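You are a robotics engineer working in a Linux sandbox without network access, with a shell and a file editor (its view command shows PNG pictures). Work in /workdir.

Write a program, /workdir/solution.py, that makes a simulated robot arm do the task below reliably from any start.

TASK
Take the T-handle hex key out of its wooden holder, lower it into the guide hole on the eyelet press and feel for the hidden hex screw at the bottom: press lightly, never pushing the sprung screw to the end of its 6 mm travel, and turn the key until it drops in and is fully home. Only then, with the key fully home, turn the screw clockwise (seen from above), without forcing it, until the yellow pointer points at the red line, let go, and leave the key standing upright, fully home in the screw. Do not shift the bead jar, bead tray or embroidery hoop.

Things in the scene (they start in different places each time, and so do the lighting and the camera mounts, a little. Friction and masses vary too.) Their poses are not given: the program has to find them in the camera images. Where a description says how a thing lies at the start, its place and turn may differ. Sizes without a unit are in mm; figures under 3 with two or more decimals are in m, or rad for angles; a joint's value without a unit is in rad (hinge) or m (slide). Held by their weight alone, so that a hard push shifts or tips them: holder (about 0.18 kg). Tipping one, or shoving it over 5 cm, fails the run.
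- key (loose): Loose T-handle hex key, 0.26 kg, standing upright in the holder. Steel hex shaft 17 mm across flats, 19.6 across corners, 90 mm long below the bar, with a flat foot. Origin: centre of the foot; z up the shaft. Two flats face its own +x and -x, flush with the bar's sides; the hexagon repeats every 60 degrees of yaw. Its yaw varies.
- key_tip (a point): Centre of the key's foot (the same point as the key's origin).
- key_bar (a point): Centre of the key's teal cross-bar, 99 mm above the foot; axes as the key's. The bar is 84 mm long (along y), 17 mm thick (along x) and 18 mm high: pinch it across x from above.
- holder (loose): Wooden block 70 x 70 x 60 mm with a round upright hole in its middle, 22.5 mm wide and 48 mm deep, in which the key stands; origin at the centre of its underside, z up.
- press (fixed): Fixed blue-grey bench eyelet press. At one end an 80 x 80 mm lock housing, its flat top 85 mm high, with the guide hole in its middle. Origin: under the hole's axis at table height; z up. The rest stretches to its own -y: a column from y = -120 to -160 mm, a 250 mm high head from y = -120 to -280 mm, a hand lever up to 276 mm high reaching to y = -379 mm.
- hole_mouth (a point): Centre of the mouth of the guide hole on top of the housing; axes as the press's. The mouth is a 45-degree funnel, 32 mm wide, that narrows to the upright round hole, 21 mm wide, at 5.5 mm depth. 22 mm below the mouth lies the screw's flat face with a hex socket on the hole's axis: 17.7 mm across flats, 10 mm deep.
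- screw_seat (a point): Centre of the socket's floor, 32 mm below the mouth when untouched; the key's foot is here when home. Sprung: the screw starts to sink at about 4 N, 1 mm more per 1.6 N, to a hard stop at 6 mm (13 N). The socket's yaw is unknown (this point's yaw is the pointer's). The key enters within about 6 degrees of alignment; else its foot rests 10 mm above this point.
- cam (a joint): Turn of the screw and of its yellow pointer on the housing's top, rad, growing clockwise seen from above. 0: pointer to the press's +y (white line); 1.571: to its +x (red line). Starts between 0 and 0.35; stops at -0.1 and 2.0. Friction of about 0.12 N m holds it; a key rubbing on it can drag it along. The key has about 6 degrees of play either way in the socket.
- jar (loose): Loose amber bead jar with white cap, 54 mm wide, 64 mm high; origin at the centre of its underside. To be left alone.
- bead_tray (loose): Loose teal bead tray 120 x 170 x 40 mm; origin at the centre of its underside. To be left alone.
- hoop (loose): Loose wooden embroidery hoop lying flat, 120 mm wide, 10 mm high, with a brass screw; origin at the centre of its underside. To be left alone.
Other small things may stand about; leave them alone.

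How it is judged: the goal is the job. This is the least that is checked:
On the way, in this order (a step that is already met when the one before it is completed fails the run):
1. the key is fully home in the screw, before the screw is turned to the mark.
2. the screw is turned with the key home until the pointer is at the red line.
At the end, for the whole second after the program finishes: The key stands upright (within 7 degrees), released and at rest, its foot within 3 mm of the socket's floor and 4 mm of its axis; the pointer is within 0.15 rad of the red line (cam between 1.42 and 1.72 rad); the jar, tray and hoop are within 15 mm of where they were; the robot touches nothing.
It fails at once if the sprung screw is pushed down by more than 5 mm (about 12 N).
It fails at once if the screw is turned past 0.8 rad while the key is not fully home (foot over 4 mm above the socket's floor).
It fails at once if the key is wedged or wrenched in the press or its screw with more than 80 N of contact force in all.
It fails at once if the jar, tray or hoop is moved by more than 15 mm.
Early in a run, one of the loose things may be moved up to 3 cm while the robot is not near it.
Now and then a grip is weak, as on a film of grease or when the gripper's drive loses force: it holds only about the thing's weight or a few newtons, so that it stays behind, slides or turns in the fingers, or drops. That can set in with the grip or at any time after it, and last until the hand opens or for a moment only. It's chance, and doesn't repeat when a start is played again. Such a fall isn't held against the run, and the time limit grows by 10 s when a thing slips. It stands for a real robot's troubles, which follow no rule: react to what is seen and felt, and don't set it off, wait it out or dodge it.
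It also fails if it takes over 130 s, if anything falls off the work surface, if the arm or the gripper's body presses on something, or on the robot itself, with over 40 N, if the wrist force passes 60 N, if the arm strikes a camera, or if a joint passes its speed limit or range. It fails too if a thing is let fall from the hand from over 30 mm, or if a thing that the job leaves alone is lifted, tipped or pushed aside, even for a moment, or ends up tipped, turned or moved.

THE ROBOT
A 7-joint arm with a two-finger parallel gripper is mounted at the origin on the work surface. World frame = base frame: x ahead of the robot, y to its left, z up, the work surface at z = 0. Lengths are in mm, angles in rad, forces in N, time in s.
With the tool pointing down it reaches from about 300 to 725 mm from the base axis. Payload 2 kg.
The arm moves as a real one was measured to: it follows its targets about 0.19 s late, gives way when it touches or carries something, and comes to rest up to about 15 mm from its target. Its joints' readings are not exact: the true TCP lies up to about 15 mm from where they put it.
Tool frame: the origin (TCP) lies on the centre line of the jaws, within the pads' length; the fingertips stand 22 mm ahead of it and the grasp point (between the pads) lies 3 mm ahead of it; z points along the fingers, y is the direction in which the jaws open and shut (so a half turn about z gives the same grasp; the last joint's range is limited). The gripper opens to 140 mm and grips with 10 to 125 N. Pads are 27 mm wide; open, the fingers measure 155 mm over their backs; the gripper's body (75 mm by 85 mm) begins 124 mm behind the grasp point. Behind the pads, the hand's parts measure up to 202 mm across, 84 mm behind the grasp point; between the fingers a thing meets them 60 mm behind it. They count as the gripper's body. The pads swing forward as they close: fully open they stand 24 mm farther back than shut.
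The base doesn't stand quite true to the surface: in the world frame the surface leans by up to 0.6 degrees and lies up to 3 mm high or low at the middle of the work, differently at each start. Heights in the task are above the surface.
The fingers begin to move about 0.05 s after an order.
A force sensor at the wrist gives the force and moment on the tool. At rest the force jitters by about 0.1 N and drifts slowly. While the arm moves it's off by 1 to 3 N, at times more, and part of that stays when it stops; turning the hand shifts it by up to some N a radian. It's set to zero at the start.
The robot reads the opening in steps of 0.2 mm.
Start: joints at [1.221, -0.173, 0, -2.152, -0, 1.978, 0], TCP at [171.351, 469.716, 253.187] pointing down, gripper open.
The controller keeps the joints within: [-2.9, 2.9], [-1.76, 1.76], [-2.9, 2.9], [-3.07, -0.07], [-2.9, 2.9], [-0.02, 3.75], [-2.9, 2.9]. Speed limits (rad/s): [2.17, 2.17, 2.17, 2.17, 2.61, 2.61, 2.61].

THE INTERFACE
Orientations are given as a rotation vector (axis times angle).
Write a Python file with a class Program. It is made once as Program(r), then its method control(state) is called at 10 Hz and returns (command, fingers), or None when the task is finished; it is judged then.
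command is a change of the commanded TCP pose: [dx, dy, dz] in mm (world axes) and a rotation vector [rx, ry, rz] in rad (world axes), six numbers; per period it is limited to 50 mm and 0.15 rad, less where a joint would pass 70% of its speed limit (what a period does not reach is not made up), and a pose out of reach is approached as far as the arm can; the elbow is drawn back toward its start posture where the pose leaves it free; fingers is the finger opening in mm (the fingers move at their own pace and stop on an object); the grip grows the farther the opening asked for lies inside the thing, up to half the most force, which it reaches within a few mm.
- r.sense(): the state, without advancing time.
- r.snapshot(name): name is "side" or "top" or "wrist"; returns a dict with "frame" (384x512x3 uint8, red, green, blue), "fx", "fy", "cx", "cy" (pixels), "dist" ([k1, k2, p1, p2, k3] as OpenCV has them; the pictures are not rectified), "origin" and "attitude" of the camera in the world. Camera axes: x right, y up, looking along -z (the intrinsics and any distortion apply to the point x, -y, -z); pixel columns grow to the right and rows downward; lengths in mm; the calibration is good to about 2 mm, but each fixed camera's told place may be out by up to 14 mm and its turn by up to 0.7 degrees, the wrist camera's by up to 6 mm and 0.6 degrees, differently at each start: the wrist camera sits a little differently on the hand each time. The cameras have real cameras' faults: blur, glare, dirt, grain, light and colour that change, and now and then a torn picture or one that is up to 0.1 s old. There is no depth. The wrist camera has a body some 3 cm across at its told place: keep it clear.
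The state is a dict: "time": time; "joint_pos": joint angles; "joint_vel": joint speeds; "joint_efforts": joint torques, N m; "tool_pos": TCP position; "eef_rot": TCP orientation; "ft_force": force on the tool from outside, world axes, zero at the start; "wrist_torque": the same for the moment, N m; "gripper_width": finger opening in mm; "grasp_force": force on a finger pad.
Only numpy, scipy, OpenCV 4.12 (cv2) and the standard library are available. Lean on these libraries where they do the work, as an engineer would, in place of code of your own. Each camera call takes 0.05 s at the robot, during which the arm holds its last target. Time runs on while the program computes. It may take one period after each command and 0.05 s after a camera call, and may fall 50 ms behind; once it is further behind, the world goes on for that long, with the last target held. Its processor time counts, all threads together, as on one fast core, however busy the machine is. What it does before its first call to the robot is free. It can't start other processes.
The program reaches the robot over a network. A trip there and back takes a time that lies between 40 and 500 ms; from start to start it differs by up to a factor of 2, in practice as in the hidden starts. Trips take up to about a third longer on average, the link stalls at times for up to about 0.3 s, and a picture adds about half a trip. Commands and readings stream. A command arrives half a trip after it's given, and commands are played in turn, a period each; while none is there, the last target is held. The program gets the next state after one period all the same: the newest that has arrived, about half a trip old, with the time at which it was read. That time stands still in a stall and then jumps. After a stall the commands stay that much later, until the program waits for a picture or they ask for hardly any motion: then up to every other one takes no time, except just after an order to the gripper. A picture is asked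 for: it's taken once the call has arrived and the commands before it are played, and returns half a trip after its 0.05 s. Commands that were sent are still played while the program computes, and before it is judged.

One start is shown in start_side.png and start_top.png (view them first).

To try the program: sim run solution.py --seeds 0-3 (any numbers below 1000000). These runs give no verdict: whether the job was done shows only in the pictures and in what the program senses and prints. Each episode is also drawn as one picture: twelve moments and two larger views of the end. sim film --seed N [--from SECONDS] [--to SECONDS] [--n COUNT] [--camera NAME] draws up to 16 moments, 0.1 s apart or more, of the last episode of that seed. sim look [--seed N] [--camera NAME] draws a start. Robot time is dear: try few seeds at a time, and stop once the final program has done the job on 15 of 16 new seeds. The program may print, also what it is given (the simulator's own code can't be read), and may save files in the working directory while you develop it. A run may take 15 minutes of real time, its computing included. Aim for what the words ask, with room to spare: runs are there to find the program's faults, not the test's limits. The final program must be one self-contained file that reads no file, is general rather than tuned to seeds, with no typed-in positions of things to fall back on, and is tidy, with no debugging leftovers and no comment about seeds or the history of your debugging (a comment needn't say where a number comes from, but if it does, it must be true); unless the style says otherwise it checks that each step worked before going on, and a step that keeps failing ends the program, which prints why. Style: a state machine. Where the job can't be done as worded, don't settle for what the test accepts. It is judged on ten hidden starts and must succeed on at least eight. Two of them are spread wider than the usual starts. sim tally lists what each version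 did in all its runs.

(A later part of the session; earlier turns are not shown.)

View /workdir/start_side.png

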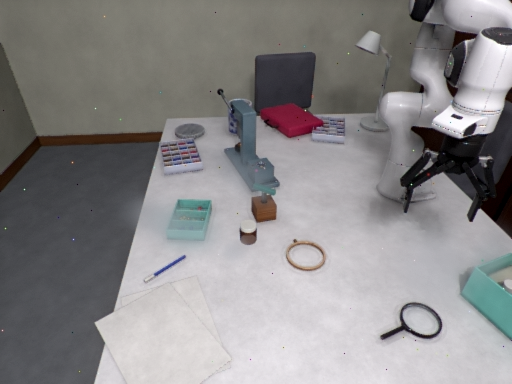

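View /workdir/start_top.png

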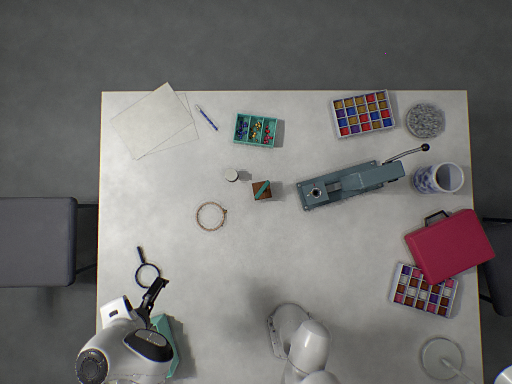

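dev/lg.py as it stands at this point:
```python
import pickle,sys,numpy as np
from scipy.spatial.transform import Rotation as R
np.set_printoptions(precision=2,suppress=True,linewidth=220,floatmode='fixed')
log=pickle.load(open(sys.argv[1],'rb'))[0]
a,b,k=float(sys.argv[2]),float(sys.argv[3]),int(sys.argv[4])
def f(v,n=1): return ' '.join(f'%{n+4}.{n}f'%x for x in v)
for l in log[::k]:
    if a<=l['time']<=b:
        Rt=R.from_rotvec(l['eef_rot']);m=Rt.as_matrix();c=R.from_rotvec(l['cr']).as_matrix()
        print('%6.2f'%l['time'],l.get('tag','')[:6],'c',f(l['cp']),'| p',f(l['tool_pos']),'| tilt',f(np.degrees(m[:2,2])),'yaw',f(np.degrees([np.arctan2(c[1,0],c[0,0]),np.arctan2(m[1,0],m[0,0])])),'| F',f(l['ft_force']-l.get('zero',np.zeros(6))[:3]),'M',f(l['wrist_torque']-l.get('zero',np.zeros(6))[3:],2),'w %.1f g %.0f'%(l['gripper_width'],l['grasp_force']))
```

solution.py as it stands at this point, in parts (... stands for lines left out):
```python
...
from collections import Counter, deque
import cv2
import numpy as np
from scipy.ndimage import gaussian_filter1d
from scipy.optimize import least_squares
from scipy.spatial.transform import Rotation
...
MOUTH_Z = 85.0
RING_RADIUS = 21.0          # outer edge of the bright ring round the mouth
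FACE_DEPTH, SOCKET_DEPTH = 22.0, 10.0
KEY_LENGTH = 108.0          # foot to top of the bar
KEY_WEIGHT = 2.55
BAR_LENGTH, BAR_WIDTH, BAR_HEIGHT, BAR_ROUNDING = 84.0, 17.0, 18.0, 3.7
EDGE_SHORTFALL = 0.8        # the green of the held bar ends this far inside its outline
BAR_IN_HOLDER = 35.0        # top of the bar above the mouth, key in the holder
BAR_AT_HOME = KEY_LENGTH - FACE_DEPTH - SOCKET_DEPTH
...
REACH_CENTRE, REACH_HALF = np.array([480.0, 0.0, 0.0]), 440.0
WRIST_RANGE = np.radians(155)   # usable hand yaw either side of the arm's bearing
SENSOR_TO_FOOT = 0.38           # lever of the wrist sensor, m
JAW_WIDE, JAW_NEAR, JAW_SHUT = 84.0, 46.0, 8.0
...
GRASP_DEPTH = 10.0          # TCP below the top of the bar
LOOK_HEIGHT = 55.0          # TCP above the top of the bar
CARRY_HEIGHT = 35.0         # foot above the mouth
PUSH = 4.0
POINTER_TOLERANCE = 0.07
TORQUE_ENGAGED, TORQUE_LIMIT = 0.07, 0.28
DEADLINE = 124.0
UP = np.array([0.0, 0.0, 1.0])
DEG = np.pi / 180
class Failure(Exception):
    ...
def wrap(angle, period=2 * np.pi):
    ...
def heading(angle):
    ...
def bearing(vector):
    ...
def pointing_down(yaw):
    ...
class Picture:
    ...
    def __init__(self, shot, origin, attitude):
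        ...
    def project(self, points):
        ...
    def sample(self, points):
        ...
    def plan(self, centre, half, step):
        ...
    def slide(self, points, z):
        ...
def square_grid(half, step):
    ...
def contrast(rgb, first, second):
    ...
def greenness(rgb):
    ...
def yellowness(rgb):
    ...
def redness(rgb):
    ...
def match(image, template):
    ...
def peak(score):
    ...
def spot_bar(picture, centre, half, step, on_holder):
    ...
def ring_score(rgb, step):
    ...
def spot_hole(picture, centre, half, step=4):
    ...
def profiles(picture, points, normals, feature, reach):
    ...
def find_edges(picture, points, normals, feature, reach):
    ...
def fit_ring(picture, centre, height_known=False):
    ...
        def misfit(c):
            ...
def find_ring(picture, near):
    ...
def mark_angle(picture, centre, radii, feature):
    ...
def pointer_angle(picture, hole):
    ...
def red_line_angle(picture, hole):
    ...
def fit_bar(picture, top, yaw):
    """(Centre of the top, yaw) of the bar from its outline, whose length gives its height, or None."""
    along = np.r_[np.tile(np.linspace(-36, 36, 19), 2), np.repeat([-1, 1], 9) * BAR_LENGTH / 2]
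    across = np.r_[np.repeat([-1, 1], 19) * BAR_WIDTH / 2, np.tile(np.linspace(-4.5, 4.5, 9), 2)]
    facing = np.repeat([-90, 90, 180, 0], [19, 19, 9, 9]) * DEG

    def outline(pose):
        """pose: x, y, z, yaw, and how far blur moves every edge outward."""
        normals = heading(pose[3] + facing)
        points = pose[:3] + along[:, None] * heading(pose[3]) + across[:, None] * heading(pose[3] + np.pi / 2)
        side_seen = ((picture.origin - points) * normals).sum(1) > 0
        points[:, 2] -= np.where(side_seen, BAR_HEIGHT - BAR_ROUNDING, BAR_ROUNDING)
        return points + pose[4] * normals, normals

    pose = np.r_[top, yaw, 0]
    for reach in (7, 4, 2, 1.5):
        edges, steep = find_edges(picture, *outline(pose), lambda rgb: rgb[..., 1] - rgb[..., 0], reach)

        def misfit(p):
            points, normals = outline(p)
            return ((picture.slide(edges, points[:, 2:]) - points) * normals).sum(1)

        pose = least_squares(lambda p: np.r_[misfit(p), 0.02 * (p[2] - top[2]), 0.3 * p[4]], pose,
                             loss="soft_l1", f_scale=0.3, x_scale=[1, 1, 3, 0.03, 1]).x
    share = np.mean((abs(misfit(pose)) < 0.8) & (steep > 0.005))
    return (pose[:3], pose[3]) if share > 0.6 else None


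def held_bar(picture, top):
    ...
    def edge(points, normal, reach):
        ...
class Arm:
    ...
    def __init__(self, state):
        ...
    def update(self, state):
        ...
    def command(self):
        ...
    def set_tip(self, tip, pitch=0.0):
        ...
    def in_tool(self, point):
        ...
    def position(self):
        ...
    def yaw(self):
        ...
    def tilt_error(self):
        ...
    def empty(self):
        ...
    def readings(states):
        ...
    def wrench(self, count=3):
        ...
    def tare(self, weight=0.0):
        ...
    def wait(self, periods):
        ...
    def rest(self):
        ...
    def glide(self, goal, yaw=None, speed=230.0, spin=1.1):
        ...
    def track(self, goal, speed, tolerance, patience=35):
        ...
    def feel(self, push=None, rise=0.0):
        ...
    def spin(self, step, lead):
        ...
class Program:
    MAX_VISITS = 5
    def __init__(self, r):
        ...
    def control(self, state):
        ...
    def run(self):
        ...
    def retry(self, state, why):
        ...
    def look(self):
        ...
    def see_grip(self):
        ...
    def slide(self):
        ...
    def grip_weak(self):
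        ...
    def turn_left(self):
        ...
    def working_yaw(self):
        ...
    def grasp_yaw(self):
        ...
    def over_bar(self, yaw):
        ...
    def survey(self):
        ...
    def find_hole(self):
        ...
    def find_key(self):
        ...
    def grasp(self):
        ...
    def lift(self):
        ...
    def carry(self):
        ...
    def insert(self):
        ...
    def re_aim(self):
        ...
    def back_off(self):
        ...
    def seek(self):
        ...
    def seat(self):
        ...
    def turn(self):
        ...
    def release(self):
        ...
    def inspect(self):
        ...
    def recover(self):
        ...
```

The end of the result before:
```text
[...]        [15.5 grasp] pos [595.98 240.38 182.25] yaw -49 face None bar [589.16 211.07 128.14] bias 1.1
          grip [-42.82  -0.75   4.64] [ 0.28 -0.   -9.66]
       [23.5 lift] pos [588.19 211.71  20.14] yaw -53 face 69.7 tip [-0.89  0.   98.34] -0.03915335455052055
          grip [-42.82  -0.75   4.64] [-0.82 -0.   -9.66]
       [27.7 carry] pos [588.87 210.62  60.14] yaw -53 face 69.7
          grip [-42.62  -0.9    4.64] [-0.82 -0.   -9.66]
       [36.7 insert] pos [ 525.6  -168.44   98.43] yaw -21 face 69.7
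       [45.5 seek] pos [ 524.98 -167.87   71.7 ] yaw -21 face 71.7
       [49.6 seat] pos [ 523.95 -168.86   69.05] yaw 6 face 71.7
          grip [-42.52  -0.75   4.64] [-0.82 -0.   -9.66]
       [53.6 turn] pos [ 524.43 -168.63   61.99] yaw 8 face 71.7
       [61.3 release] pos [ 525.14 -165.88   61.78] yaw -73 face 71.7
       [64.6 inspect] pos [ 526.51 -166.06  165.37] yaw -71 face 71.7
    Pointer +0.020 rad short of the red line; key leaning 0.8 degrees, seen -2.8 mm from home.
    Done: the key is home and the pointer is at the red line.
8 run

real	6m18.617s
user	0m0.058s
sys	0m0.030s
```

```bash
cd /workdir; python3 dev/lg.py data/r_6038594.pkl 38 68 4; python3 - <<'E'
import pickle,glob,numpy as np,cv2
for fn in glob.glob('data/r_*.pkl'):
    log=pickle.load(open(fn,'rb'))[0]
    g=[(l['grasp_force'],l['gripper_width']) for l in log if l['tag'] in('lift','carry','insert','seek','seat','turn','back_off')][5:]
    print(fn,np.min(g,0).round(1),np.max(g,0).round(1))
a=pickle.load(open('data/r_6038594.pkl','rb'))[1];b=pickle.load(open('data/r_5031190.pkl','rb'))[1]
im=[a[-1]]+[p for p in b if p['tag']=='find_key']
im=[cv2.resize(p['frame'][60:320,130:400,::-1],None,fx=2.5,fy=2.5,interpolation=cv2.INTER_CUBIC) for p in im]
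cv2.imwrite('m1.png',np.vstack([np.hstack(im[:2]),np.hstack(im[2:])]))
E
```

View /workdir/m1.png

```text
 38.01 insert c 481.5 -187.8 163.1 | p 477.3 -189.2 165.4 | tilt  -0.0   0.1 yaw -62.2 -62.4 | F  -0.3   0.3   1.5 M   0.06   0.15   0.01 w 14.7 g 61
 38.37 insert c 481.2 -187.6 162.2 | p 477.3 -189.2 165.3 | tilt   0.0   0.1 yaw -62.2 -62.4 | F  -0.5   0.2   2.3 M   0.08   0.24   0.01 w 14.7 g 61
 38.80 insert c 480.7 -187.4 161.7 | p 477.3 -189.2 165.2 | tilt   0.0   0.1 yaw -62.2 -62.4 | F  -0.9   0.3   3.4 M   0.13   0.31   0.00 w 14.7 g 62
 39.17 seek c 480.1 -187.2 161.5 | p 477.4 -189.2 165.2 | tilt   0.0   0.1 yaw -61.2 -62.4 | F  -0.9   0.4   4.0 M   0.14   0.35  -0.00 w 14.7 g 62
 39.59 seek c 479.5 -186.9 161.5 | p 477.3 -189.2 165.0 | tilt   0.0   0.1 yaw -57.2 -62.4 | F  -0.8   0.3   4.1 M   0.15   0.35   0.01 w 14.7 g 62
 39.98 seek c 479.0 -186.6 161.5 | p 477.4 -189.2 165.0 | tilt   0.0   0.0 yaw -53.7 -59.7 | F  -0.8   0.5   4.4 M   0.13   0.31   0.01 w 14.7 g 62
 40.38 seek c 478.5 -186.3 161.5 | p 477.5 -189.2 164.9 | tilt   0.1   0.0 yaw -50.1 -56.0 | F  -0.9   0.1   4.2 M   0.16   0.25  -0.00 w 14.7 g 62
 40.77 seek c 478.1 -186.0 161.6 | p 477.5 -189.2 164.8 | tilt   0.1   0.0 yaw -46.7 -52.7 | F  -0.9   0.1   4.0 M   0.16   0.22  -0.01 w 14.7 g 62
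 41.20 seek c 477.8 -185.6 161.7 | p 477.5 -189.2 164.8 | tilt   0.1   0.0 yaw -43.1 -48.8 | F  -0.6  -0.1   4.4 M   0.10   0.21   0.00 w 14.7 g 62
 41.60 seek c 477.6 -185.4 161.8 | p 477.5 -189.2 164.8 | tilt   0.1   0.0 yaw -39.5 -45.5 | F  -0.6  -0.4   4.3 M   0.06   0.21  -0.01 w 14.7 g 62
 41.97 seek c 477.3 -185.3 161.9 | p 477.6 -189.2 164.8 | tilt   0.1   0.0 yaw -36.2 -42.1 | F  -0.7  -0.4   4.1 M   0.03   0.17  -0.01 w 14.7 g 62
 42.37 seek c 477.1 -185.2 162.0 | p 477.6 -189.2 164.8 | tilt   0.1   0.0 yaw -32.5 -38.5 | F  -0.7  -0.7   4.4 M   0.02   0.15   0.01 w 14.7 g 62
 42.80 seek c 476.9 -185.1 162.2 | p 477.6 -189.2 164.8 | tilt   0.1   0.0 yaw -29.0 -34.8 | F  -0.9  -0.6   4.2 M   0.02   0.15   0.01 w 14.7 g 62
 43.21 seek c 476.7 -185.0 162.4 | p 477.5 -189.2 164.8 | tilt   0.1   0.0 yaw -25.6 -31.2 | F  -1.0  -0.9   4.4 M   0.02   0.15   0.00 w 14.7 g 62
 43.59 seek c 476.5 -184.9 162.5 | p 477.6 -189.2 164.8 | tilt   0.1   0.0 yaw -21.9 -27.9 | F  -1.1  -1.2   4.3 M   0.02   0.12  -0.00 w 14.7 g 62
 43.98 seek c 476.4 -184.8 162.7 | p 477.5 -189.2 164.8 | tilt   0.1   0.0 yaw -18.5 -24.5 | F  -1.1  -1.2   4.3 M   0.02   0.11  -0.00 w 14.7 g 62
 44.34 seek c 476.2 -184.7 162.8 | p 477.6 -189.2 164.8 | tilt   0.1   0.0 yaw -15.3 -21.3 | F  -1.1  -1.2   4.6 M   0.02   0.07   0.00 w 14.7 g 62
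 44.69 seek c 476.2 -184.6 162.9 | p 477.6 -189.2 164.8 | tilt   0.1   0.0 yaw -12.4 -18.4 | F  -1.0  -1.2   4.3 M   0.03   0.07  -0.01 w 14.7 g 62
 45.19 seek c 476.2 -184.4 163.0 | p 477.6 -189.2 164.8 | tilt   0.1   0.0 yaw  -8.4 -14.3 | F  -0.8  -1.4   4.1 M   0.00   0.03  -0.00 w 14.7 g 62
 45.60 seek c 476.3 -184.3 163.0 | p 477.6 -189.0 164.8 | tilt   0.1   0.0 yaw  -5.4 -11.4 | F  -0.5  -1.5   3.8 M   0.05  -0.09  -0.00 w 14.7 g 62
 46.01 seek c 476.5 -184.1 163.0 | p 477.6 -188.9 164.8 | tilt   0.1   0.0 yaw  -1.9  -7.9 | F  -0.4  -1.3   3.8 M   0.01  -0.05   0.00 w 14.7 g 62
 46.41 seek c 476.7 -184.1 162.9 | p 477.8 -188.9 164.8 | tilt   0.1   0.0 yaw   1.5  -4.5 | F  -0.3  -2.0   3.0 M  -0.08  -0.21   0.00 w 14.7 g 62
 46.80 seek c 477.1 -184.2 162.7 | p 477.8 -188.9 164.8 | tilt   0.1   0.0 yaw   4.6  -1.3 | F  -0.6  -2.0   3.4 M  -0.10  -0.12  -0.01 w 14.7 g 62
 47.20 seek c 477.4 -184.3 162.5 | p 477.8 -188.8 164.8 | tilt   0.1   0.0 yaw   7.8   1.8 | F  -0.2  -1.9   3.7 M  -0.14  -0.10  -0.00 w 14.7 g 62
 47.58 seek c 477.7 -184.6 162.4 | p 477.9 -188.9 164.8 | tilt   0.1   0.0 yaw  11.1   5.1 | F  -0.6  -2.2   3.5 M  -0.28  -0.12  -0.01 w 14.7 g 62
 48.00 seek c 478.0 -185.1 162.2 | p 478.0 -188.9 164.9 | tilt   0.1   0.0 yaw  13.9   8.3 | F  -0.2  -2.5   2.8 M  -0.42  -0.15  -0.01 w 14.7 g 62
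 48.35 seek c 478.3 -185.8 161.7 | p 478.0 -188.9 164.9 | tilt   0.1   0.0 yaw  17.0  11.0 | F  -0.7  -3.1   3.4 M  -0.39  -0.08  -0.00 w 14.7 g 62
 48.81 back_o c 478.4 -186.4 164.0 | p 478.0 -188.9 164.9 | tilt   0.1   0.0 yaw  18.3  14.8 | F  -0.8  -2.9   3.7 M  -0.35  -0.01   0.00 w 14.7 g 62
 49.12 back_o c 478.5 -187.1 168.8 | p 478.0 -188.9 164.9 | tilt   0.1   0.0 yaw  18.3  16.9 | F  -0.4  -2.8   3.9 M  -0.33   0.00  -0.00 w 14.7 g 62
 49.59 back_o c 478.6 -187.6 173.6 | p 478.1 -188.9 164.9 | tilt   0.1   0.0 yaw  18.3  17.8 | F  -0.7  -2.5   3.4 M  -0.28   0.06  -0.00 w 14.7 g 62
 49.99 back_o c 478.4 -188.1 178.4 | p 478.2 -189.0 165.0 | tilt   0.2   0.0 yaw  18.3  17.8 | F  -1.1  -2.3   1.3 M  -0.19   0.23   0.01 w 14.7 g 61
 50.36 back_o c 478.1 -188.5 183.2 | p 478.8 -189.2 165.7 | tilt   0.2  -0.0 yaw  18.3  17.8 | F  -1.3  -2.3  -0.3 M  -0.18   0.29   0.01 w 14.7 g 61
 50.81 back_o c 477.4 -188.8 187.3 | p 479.0 -189.4 167.6 | tilt   0.2  -0.0 yaw  18.3  17.9 | F  -2.0  -2.2  -0.2 M  -0.15   0.47   0.01 w 14.7 g 61
 51.20 back_o c 476.6 -189.0 189.3 | p 479.0 -189.5 172.7 | tilt   0.1   0.0 yaw  18.3  17.9 | F  -1.7  -2.1  -0.1 M  -0.07   0.43   0.02 w 14.7 g 61
 51.54 back_o c 476.0 -189.1 191.3 | p 478.8 -189.6 175.8 | tilt   0.2   0.0 yaw  18.3  17.9 | F  -1.7  -2.1  -0.3 M  -0.05   0.37   0.01 w 14.7 g 61
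 52.53 back_o c 475.4 -189.0 191.3 | p 478.7 -189.9 179.7 | tilt   0.2  -0.0 yaw  27.1  17.9 | F  -1.3  -1.9  -0.2 M  -0.04   0.26   0.03 w 14.7 g 61
 52.92 back_o c 475.0 -188.9 191.3 | p 478.7 -189.9 179.9 | tilt   0.3  -0.0 yaw  35.9  21.9 | F  -1.0  -2.1   0.1 M  -0.05   0.19  -0.00 w 14.7 g 61
 53.35 back_o c 474.7 -188.8 191.3 | p 478.9 -189.9 180.3 | tilt   0.3  -0.0 yaw  44.7  30.9 | F  -1.1  -2.1   0.4 M  -0.04   0.15   0.01 w 14.7 g 61
 53.58 insert c 474.6 -188.9 178.6 | p 478.9 -189.9 180.2 | tilt   0.3  -0.0 yaw  44.7  35.9 | F  -0.9  -2.4  -0.1 M  -0.08   0.13   0.00 w 14.7 g 61
 54.13 insert c 474.6 -189.2 177.1 | p 477.4 -189.4 178.3 | tilt   0.1   0.1 yaw  44.7  44.0 | F   1.0  -3.8   0.5 M  -0.54  -0.49  -0.00 w 14.7 g 61
 54.52 insert c 475.6 -190.1 175.7 | p 477.4 -189.4 178.2 | tilt   0.1   0.1 yaw  44.7  44.2 | F   1.1  -3.6   0.5 M  -0.58  -0.55   0.00 w 14.7 g 61
 54.92 insert c 476.8 -191.2 174.3 | p 477.3 -189.3 177.6 | tilt   0.0   0.1 yaw  44.7  44.2 | F   1.6  -4.0   0.7 M  -0.68  -0.72  -0.01 w 14.7 g 61
 55.35 insert c 478.2 -192.4 173.0 | p 477.5 -189.5 175.6 | tilt  -0.1   0.1 yaw  44.7  44.2 | F   1.2  -3.6   0.6 M  -0.53  -0.70   0.00 w 14.7 g 61
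 55.68 insert c 479.5 -193.2 171.6 | p 477.7 -189.6 173.9 | tilt  -0.1   0.1 yaw  44.7  44.2 | F   1.6  -3.7   0.6 M  -0.40  -0.70  -0.02 w 14.7 g 61
 56.14 insert c 480.7 -193.8 170.2 | p 477.9 -189.8 171.6 | tilt  -0.2   0.2 yaw  44.7  44.2 | F   1.4  -3.4   0.4 M  -0.27  -0.63  -0.01 w 14.7 g 61
 56.55 insert c 481.8 -194.2 168.8 | p 478.1 -190.0 169.7 | tilt  -0.3   0.2 yaw  44.7  44.2 | F   1.1  -3.0   0.2 M  -0.20  -0.57   0.00 w 14.7 g 61
 56.95 insert c 482.7 -194.4 167.3 | p 478.3 -190.1 167.8 | tilt  -0.4   0.2 yaw  44.7  44.2 | F   0.9  -2.8   0.5 M  -0.17  -0.47   0.01 w 14.7 g 61
 57.35 insert c 483.4 -194.6 165.9 | p 478.5 -190.2 166.0 | tilt  -0.5   0.2 yaw  44.7  44.2 | F   0.8  -2.7   0.1 M  -0.14  -0.38   0.01 w 14.7 g 61
 57.70 insert c 483.9 -194.7 164.6 | p 478.6 -190.3 165.4 | tilt  -0.5   0.2 yaw  44.7  44.2 | F   0.2  -2.5   1.0 M  -0.06  -0.24   0.01 w 14.7 g 61
 58.13 insert c 484.1 -194.6 163.5 | p 478.7 -190.3 165.2 | tilt  -0.5   0.2 yaw  44.7  44.2 | F  -0.2  -2.3   1.8 M   0.02  -0.06   0.01 w 14.7 g 61
 58.49 insert c 483.9 -194.4 162.8 | p 478.8 -190.3 165.1 | tilt  -0.5   0.2 yaw  44.7  44.2 | F  -0.2  -2.2   2.4 M   0.07   0.07   0.00 w 14.7 g 61
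 58.91 insert c 483.6 -194.2 162.2 | p 479.0 -190.3 165.0 | tilt  -0.4   0.2 yaw  44.7  44.2 | F  -0.5  -2.3   2.9 M   0.08   0.18   0.01 w 14.7 g 61
 59.34 insert c 483.0 -194.0 161.8 | p 479.2 -190.3 165.0 | tilt  -0.4   0.2 yaw  44.7  44.2 | F  -0.9  -2.1   3.1 M   0.08   0.27   0.03 w 14.7 g 62
 59.72 insert c 482.4 -193.7 161.4 | p 479.3 -190.3 165.0 | tilt  -0.4   0.2 yaw  44.7  44.2 | F  -1.3  -2.3   3.1 M   0.06   0.33   0.02 w 14.7 g 62
 60.14 insert c 481.6 -193.5 161.1 | p 479.3 -190.3 165.0 | tilt  -0.4   0.2 yaw  44.7  44.2 | F  -1.1  -2.2   3.0 M   0.08   0.37   0.01 w 14.7 g 62
 60.51 insert c 480.7 -193.3 160.8 | p 479.4 -190.3 164.9 | tilt  -0.4   0.2 yaw  44.7  44.2 | F  -1.4  -2.2   3.9 M   0.10   0.46   0.01 w 14.7 g 62
 60.91 seek c 479.7 -192.9 160.8 | p 479.5 -190.2 164.5 | tilt  -0.3   0.2 yaw  47.7  44.2 | F  -1.2  -2.3   4.3 M   0.14   0.48   0.03 w 14.7 g 62
 61.32 seek c 478.6 -192.4 161.1 | p 479.5 -190.2 164.1 | tilt  -0.3   0.2 yaw  50.4  44.4 | F  -1.3  -2.2   5.0 M   0.15   0.53   0.02 w 14.7 g 62
 61.74 seek c 477.5 -192.0 161.5 | p 479.7 -190.2 163.8 | tilt  -0.3   0.1 yaw  54.0  48.1 | F  -1.7  -2.4   5.5 M   0.15   0.53   0.02 w 14.7 g 62
 62.12 seek c 476.4 -191.7 162.1 | p 479.7 -190.3 163.6 | tilt  -0.2   0.1 yaw  56.5  50.5 | F  -1.5  -2.6   5.6 M   0.04   0.52   0.03 w 14.7 g 62
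 62.52 seek c 475.4 -191.6 162.7 | p 479.5 -190.2 163.7 | tilt  -0.1   0.1 yaw  59.8  53.8 | F  -1.1  -2.7   4.9 M  -0.07   0.41   0.02 w 14.7 g 62
 62.94 seat c 475.3 -192.0 162.1 | p 478.7 -190.2 160.0 | tilt   0.1  -0.0 yaw  56.3  56.6 | F   0.7  -2.9   0.6 M  -0.16  -0.22   0.01 w 14.7 g 61
 63.34 seat c 475.9 -192.2 160.7 | p 478.5 -190.2 159.1 | tilt   0.2  -0.0 yaw  56.3  57.5 | F   1.2  -2.4   0.1 M  -0.01  -0.38   0.01 w 14.7 g 61
 63.60 seat c 476.7 -192.2 159.2 | p 478.5 -190.2 159.0 | tilt   0.2  -0.0 yaw  56.3  57.2 | F   0.9  -2.3   0.4 M   0.02  -0.36   0.02 w 14.7 g 61
 64.14 seat c 477.5 -192.1 157.8 | p 478.5 -190.2 158.4 | tilt   0.2  -0.0 yaw  56.3  57.2 | F   1.1  -2.5   0.5 M   0.04  -0.36   0.01 w 14.7 g 61
 64.52 seat c 478.2 -192.1 156.4 | p 478.5 -190.1 158.0 | tilt   0.3  -0.1 yaw  56.3  57.1 | F   0.9  -2.6   0.5 M  -0.05  -0.34   0.02 w 14.7 g 61
 64.95 seat c 479.0 -192.3 155.0 | p 478.5 -190.0 157.6 | tilt   0.3  -0.1 yaw  56.3  57.1 | F   0.6  -2.7   0.5 M  -0.15  -0.29   0.00 w 14.7 g 61
 65.29 seat c 479.6 -192.6 153.6 | p 478.6 -190.0 156.7 | tilt   0.3  -0.1 yaw  53.9  57.1 | F   0.6  -2.9   0.7 M  -0.18  -0.24   0.02 w 14.7 g 61
 65.73 seat c 480.1 -192.9 152.5 | p 478.7 -190.0 155.6 | tilt   0.2  -0.0 yaw  55.9  56.9 | F   0.4  -2.9   1.6 M  -0.16  -0.14   0.04 w 14.7 g 61
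 66.15 seat c 480.3 -193.2 151.7 | p 478.8 -189.9 155.5 | tilt   0.2  -0.0 yaw  59.7  55.1 | F   0.0  -3.1   2.5 M  -0.28  -0.03   0.12 w 14.7 g 61
 66.52 seat c 480.4 -193.8 151.2 | p 478.8 -189.7 155.5 | tilt   0.2  -0.1 yaw  58.4  56.5 | F  -0.1  -3.3   3.0 M  -0.29   0.05   0.02 w 14.7 g 62
 66.94 turn c 480.3 -194.4 151.0 | p 478.9 -189.7 155.5 | tilt   0.2  -0.1 yaw  55.1  58.8 | F  -0.1  -3.2   3.4 M  -0.24   0.15   0.01 w 14.7 g 62
 67.88 turn c 480.5 -194.4 151.1 | p 478.8 -190.0 155.5 | tilt   0.2  -0.1 yaw  51.9  56.6 | F   0.1  -2.3   4.1 M   0.11  -0.01   0.05 w 14.7 g 62
data/r_14465528.pkl [61.4 14.7] [61.9 14.7]
data/r_10894549.pkl [61.1 14.7] [61.8 14.7]
data/r_8961924.pkl [61.3 14.7] [61.9 14.7]
data/r_9717323.pkl [60.9 14.7] [61.5 14.7]
data/r_10604623.pkl [61.4 14.5] [62.  14.5]
data/r_7343508.pkl [48.9 15.4] [50.1 15.4]
data/r_13220154.pkl [61.6 14.7] [62.2 14.7]
data/r_8260933.pkl [61.2 14.7] [61.8 14.7]
data/r_3317697.pkl [61.5 14.5] [61.9 14.5]
data/r_6038594.pkl [61.2 14.7] [61.8 14.7]
data/r_3241597.pkl [60.9 14.9] [61.5 14.9]
data/r_11698527.pkl [60.8 14.7] [61.5 14.7]
data/r_1279801.pkl [61.3 14.9] [61.7 14.9]
data/r_5031190.pkl [61.2 14.5] [61.8 14.5]
data/r_13935813.pkl [61.2 14.9] [61.7 14.9]
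```

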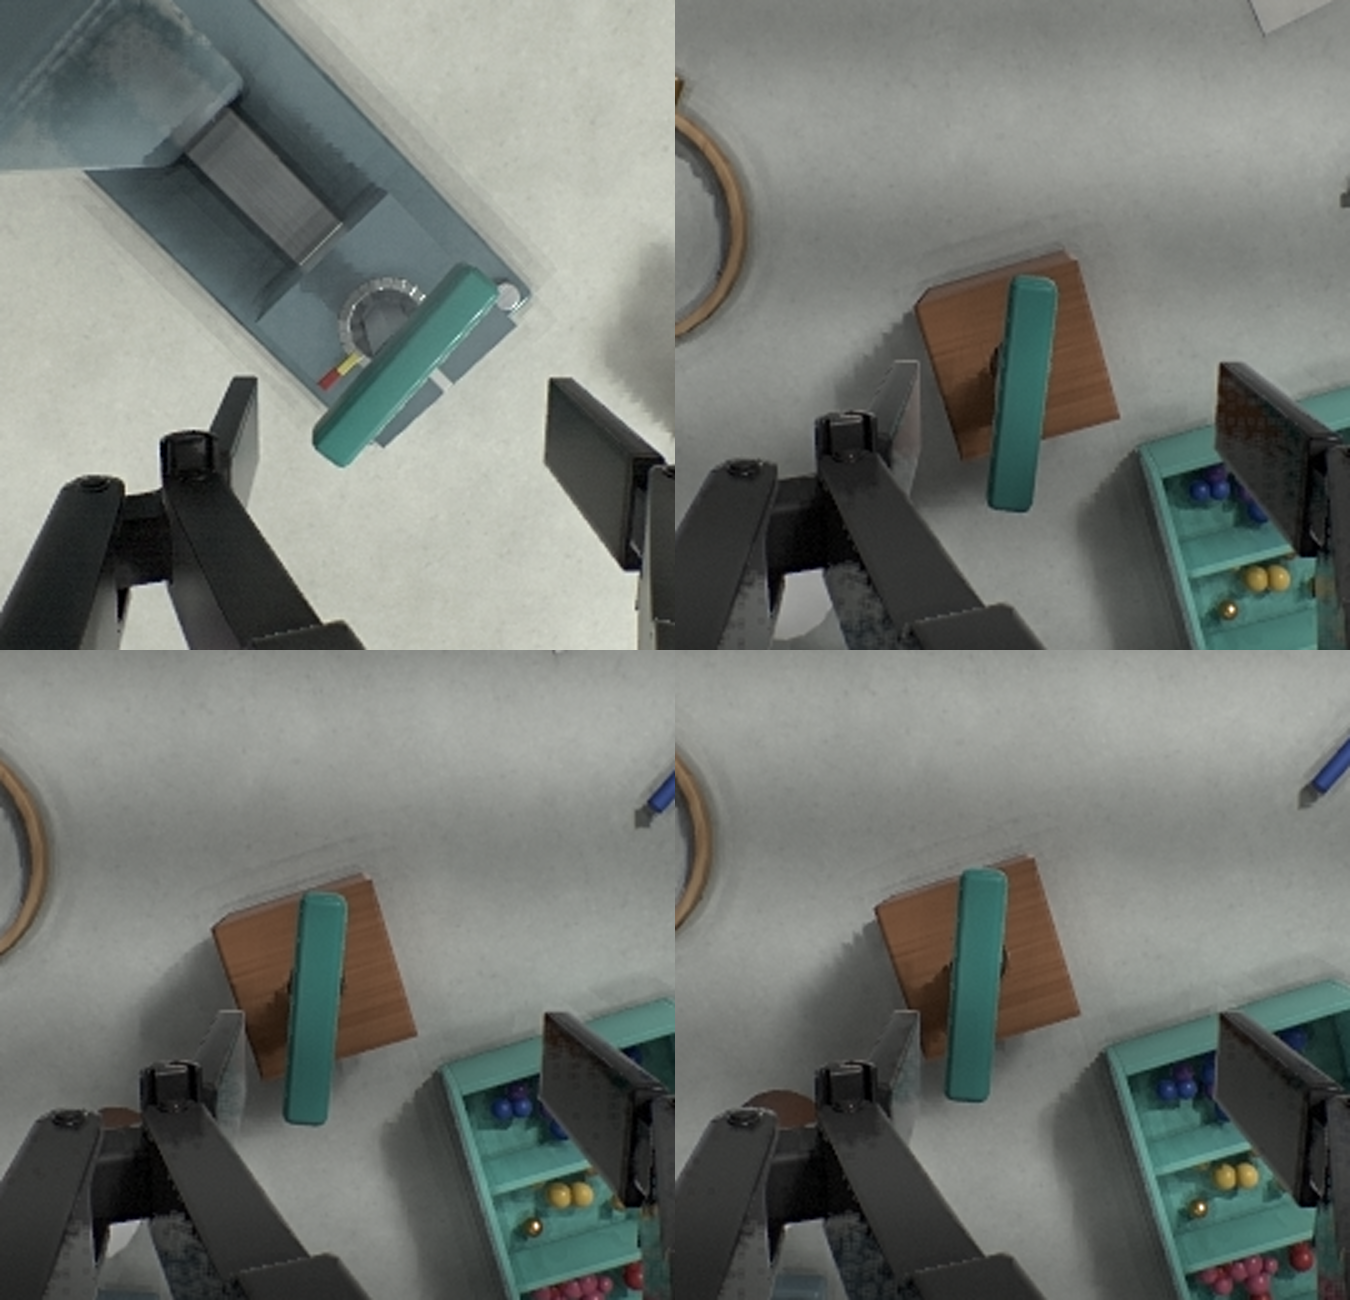

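```bash
cd /workdir; cat > dev/t5.py <<'E'
exec(open('solution.py').read().replace("    return (pose[:3], pose[3]) if share > 0.6 else None","    fit_bar.dbg=(pose,share,edges,outline(pose)[0])\n    return (pose[:3], pose[3]) if share > 0.6 else None"))
import pickle,glob,sys
np.set_printoptions(precision=1,suppress=True,linewidth=200)
ims=[];H={'find_key':[],'inspect':[]}
for fn in sorted(glob.glob('data/r_*.pkl')):
    log,pics=pickle.load(open(fn,'rb'))
    def pic(p): return Picture(p,p['origin']+Rotation.from_rotvec(p['st']['eef_rot']).apply(p['mount']),Rotation.from_rotvec(p['attitude']))
    hp=[p for p in pics if p['tag']=='find_hole']
    if not hp: continue
    hole=np.mean([find_ring(pic(p),p['st']['tool_pos']-115*UP) for p in hp[-2:]],0)
    out=''
    for p in pics:
        if p['tag'] in H:
            z=hole[2]+(35 if p['tag']=='find_key' else 76);P=pic(p)
            r=spot_bar(P,np.r_[p['st']['tool_pos'][:2],z],90,2,p['tag']=='find_key')
            if r is None: out+=' none';continue
            f=fit_bar(P,*r);pose,share=fit_bar.dbg[:2];dz=pose[2]-z;H[p['tag']].append(dz)
            out+=' | %s dz %+.1f sh %.2f b %.1f dxy %s dyaw %.0f'%(p['tag'][:3],dz,share,pose[4],pose[:2]-r[0][:2],(pose[3]-r[1])/DEG)
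            if abs(dz)>5 or share<.7:
                c=P.project(pose[:3]).astype(int)-[55,62];im=cv2.resize(np.clip(P.rgb[c[1]:c[1]+124,c[0]:c[0]+110,::-1]*200,0,255).astype(np.uint8),None,fx=5,fy=5,interpolation=cv2.INTER_CUBIC)
                for pts,col in zip(fit_bar.dbg[2:],[(0,0,255),(255,0,0)]):
                    for q in P.project(pts): cv2.circle(im,((q-c+.5)*5).astype(int),2,col,-1)
                ims.append(im)
    if '-v' in sys.argv: print(fn[5:],out)
for k,v in H.items(): print(k,len(v),np.median(v),np.std(v),np.sort(v))
if ims:
    ims=ims[:6]
    while len(ims)%3: ims.append(ims[0]*0)
    cv2.imwrite('m1.png',np.vstack([np.hstack(ims[i:i+3]) for i in range(0,len(ims),3)]))
E
python3 dev/t5.py -v
```

View /workdir/m1.png

```text
r_10604623.pkl  | fin dz -0.9 sh 1.00 b -0.4 dxy [ 1.3 -1.2] dyaw 2 | ins dz +3.1 sh 0.95 b -1.0 dxy [-1.4  0.2] dyaw -0 | ins dz +2.7 sh 0.96 b -0.8 dxy [ 0.8 -0.2] dyaw -1
r_10894549.pkl  | fin dz -1.9 sh 0.96 b -0.4 dxy [ 2.8 -3.1] dyaw -1 | ins dz -0.7 sh 0.88 b -0.9 dxy [ 5.5 -3.5] dyaw -2
r_1279801.pkl  | fin dz +3.1 sh 1.00 b -0.3 dxy [-0.3 -3. ] dyaw -2
r_13220154.pkl  | fin dz +1.1 sh 0.96 b -0.4 dxy [ 2.2 -3.6] dyaw -2 | ins dz -1.7 sh 0.98 b -0.5 dxy [ 1.6 -3.1] dyaw -0
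r_13935813.pkl  | fin dz -1.5 sh 1.00 b -0.4 dxy [-2.4 -3.3] dyaw -5 | ins dz -0.8 sh 1.00 b -0.6 dxy [-0.5 -2. ] dyaw 3
r_14465528.pkl  | fin dz -4.6 sh 1.00 b -0.2 dxy [-2.3 -4.9] dyaw 1 | ins dz -1.7 sh 0.88 b -0.7 dxy [ 0.7 -1.1] dyaw 1
r_3317697.pkl  | fin dz +0.8 sh 0.91 b -0.7 dxy [ 3.9 -0.8] dyaw -1 | ins dz -3.8 sh 1.00 b -0.5 dxy [ 1.  -2.4] dyaw 1
r_5031190.pkl  | fin dz +41.8 sh 0.75 b -1.9 dxy [-0.2  7.7] dyaw -5 | fin dz +54.2 sh 0.73 b -2.0 dxy [1.2 9.5] dyaw -5 | fin dz -1.6 sh 1.00 b -0.3 dxy [-1.9 -6.7] dyaw -5 | ins dz -4.0 sh 1.00 b -0.6 dxy [ 0.1 -1.8] dyaw 4
r_6038594.pkl  | fin dz -2.1 sh 1.00 b -0.4 dxy [ 3.4 -3.8] dyaw 3 | ins dz -2.5 sh 0.96 b -0.7 dxy [ 3.7 -1. ] dyaw -3 | ins dz +17.8 sh 0.91 b -3.6 dxy [-1.  -0.5] dyaw -4
r_7343508.pkl  | fin dz -1.2 sh 1.00 b -0.5 dxy [-0.5 -4.3] dyaw -4 | ins dz -0.8 sh 0.98 b -0.6 dxy [-0.  -1.2] dyaw -4
r_8260933.pkl  | fin dz -3.9 sh 1.00 b -0.2 dxy [-0.9 -8.1] dyaw 3 | ins dz -1.6 sh 0.98 b -0.6 dxy [ 0.2 -1.3] dyaw -0
r_8961924.pkl  | fin dz -1.7 sh 1.00 b -0.5 dxy [-0.9 -4.5] dyaw -4 | ins dz -0.1 sh 1.00 b -0.8 dxy [ 0.3 -1.4] dyaw 5
find_key 14 -1.3403003874275825 17.4798064189227 [-4.6 -3.9 -2.1 -1.9 -1.7 -1.6 -1.5 -1.2 -0.9  0.8  1.1  3.1 41.8 54.2]
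inspect 13 -0.7813705199571643 5.405591016739254 [-4.  -3.8 -2.5 -1.7 -1.7 -1.6 -0.8 -0.8 -0.7 -0.1  2.7  3.1 17.8]
```

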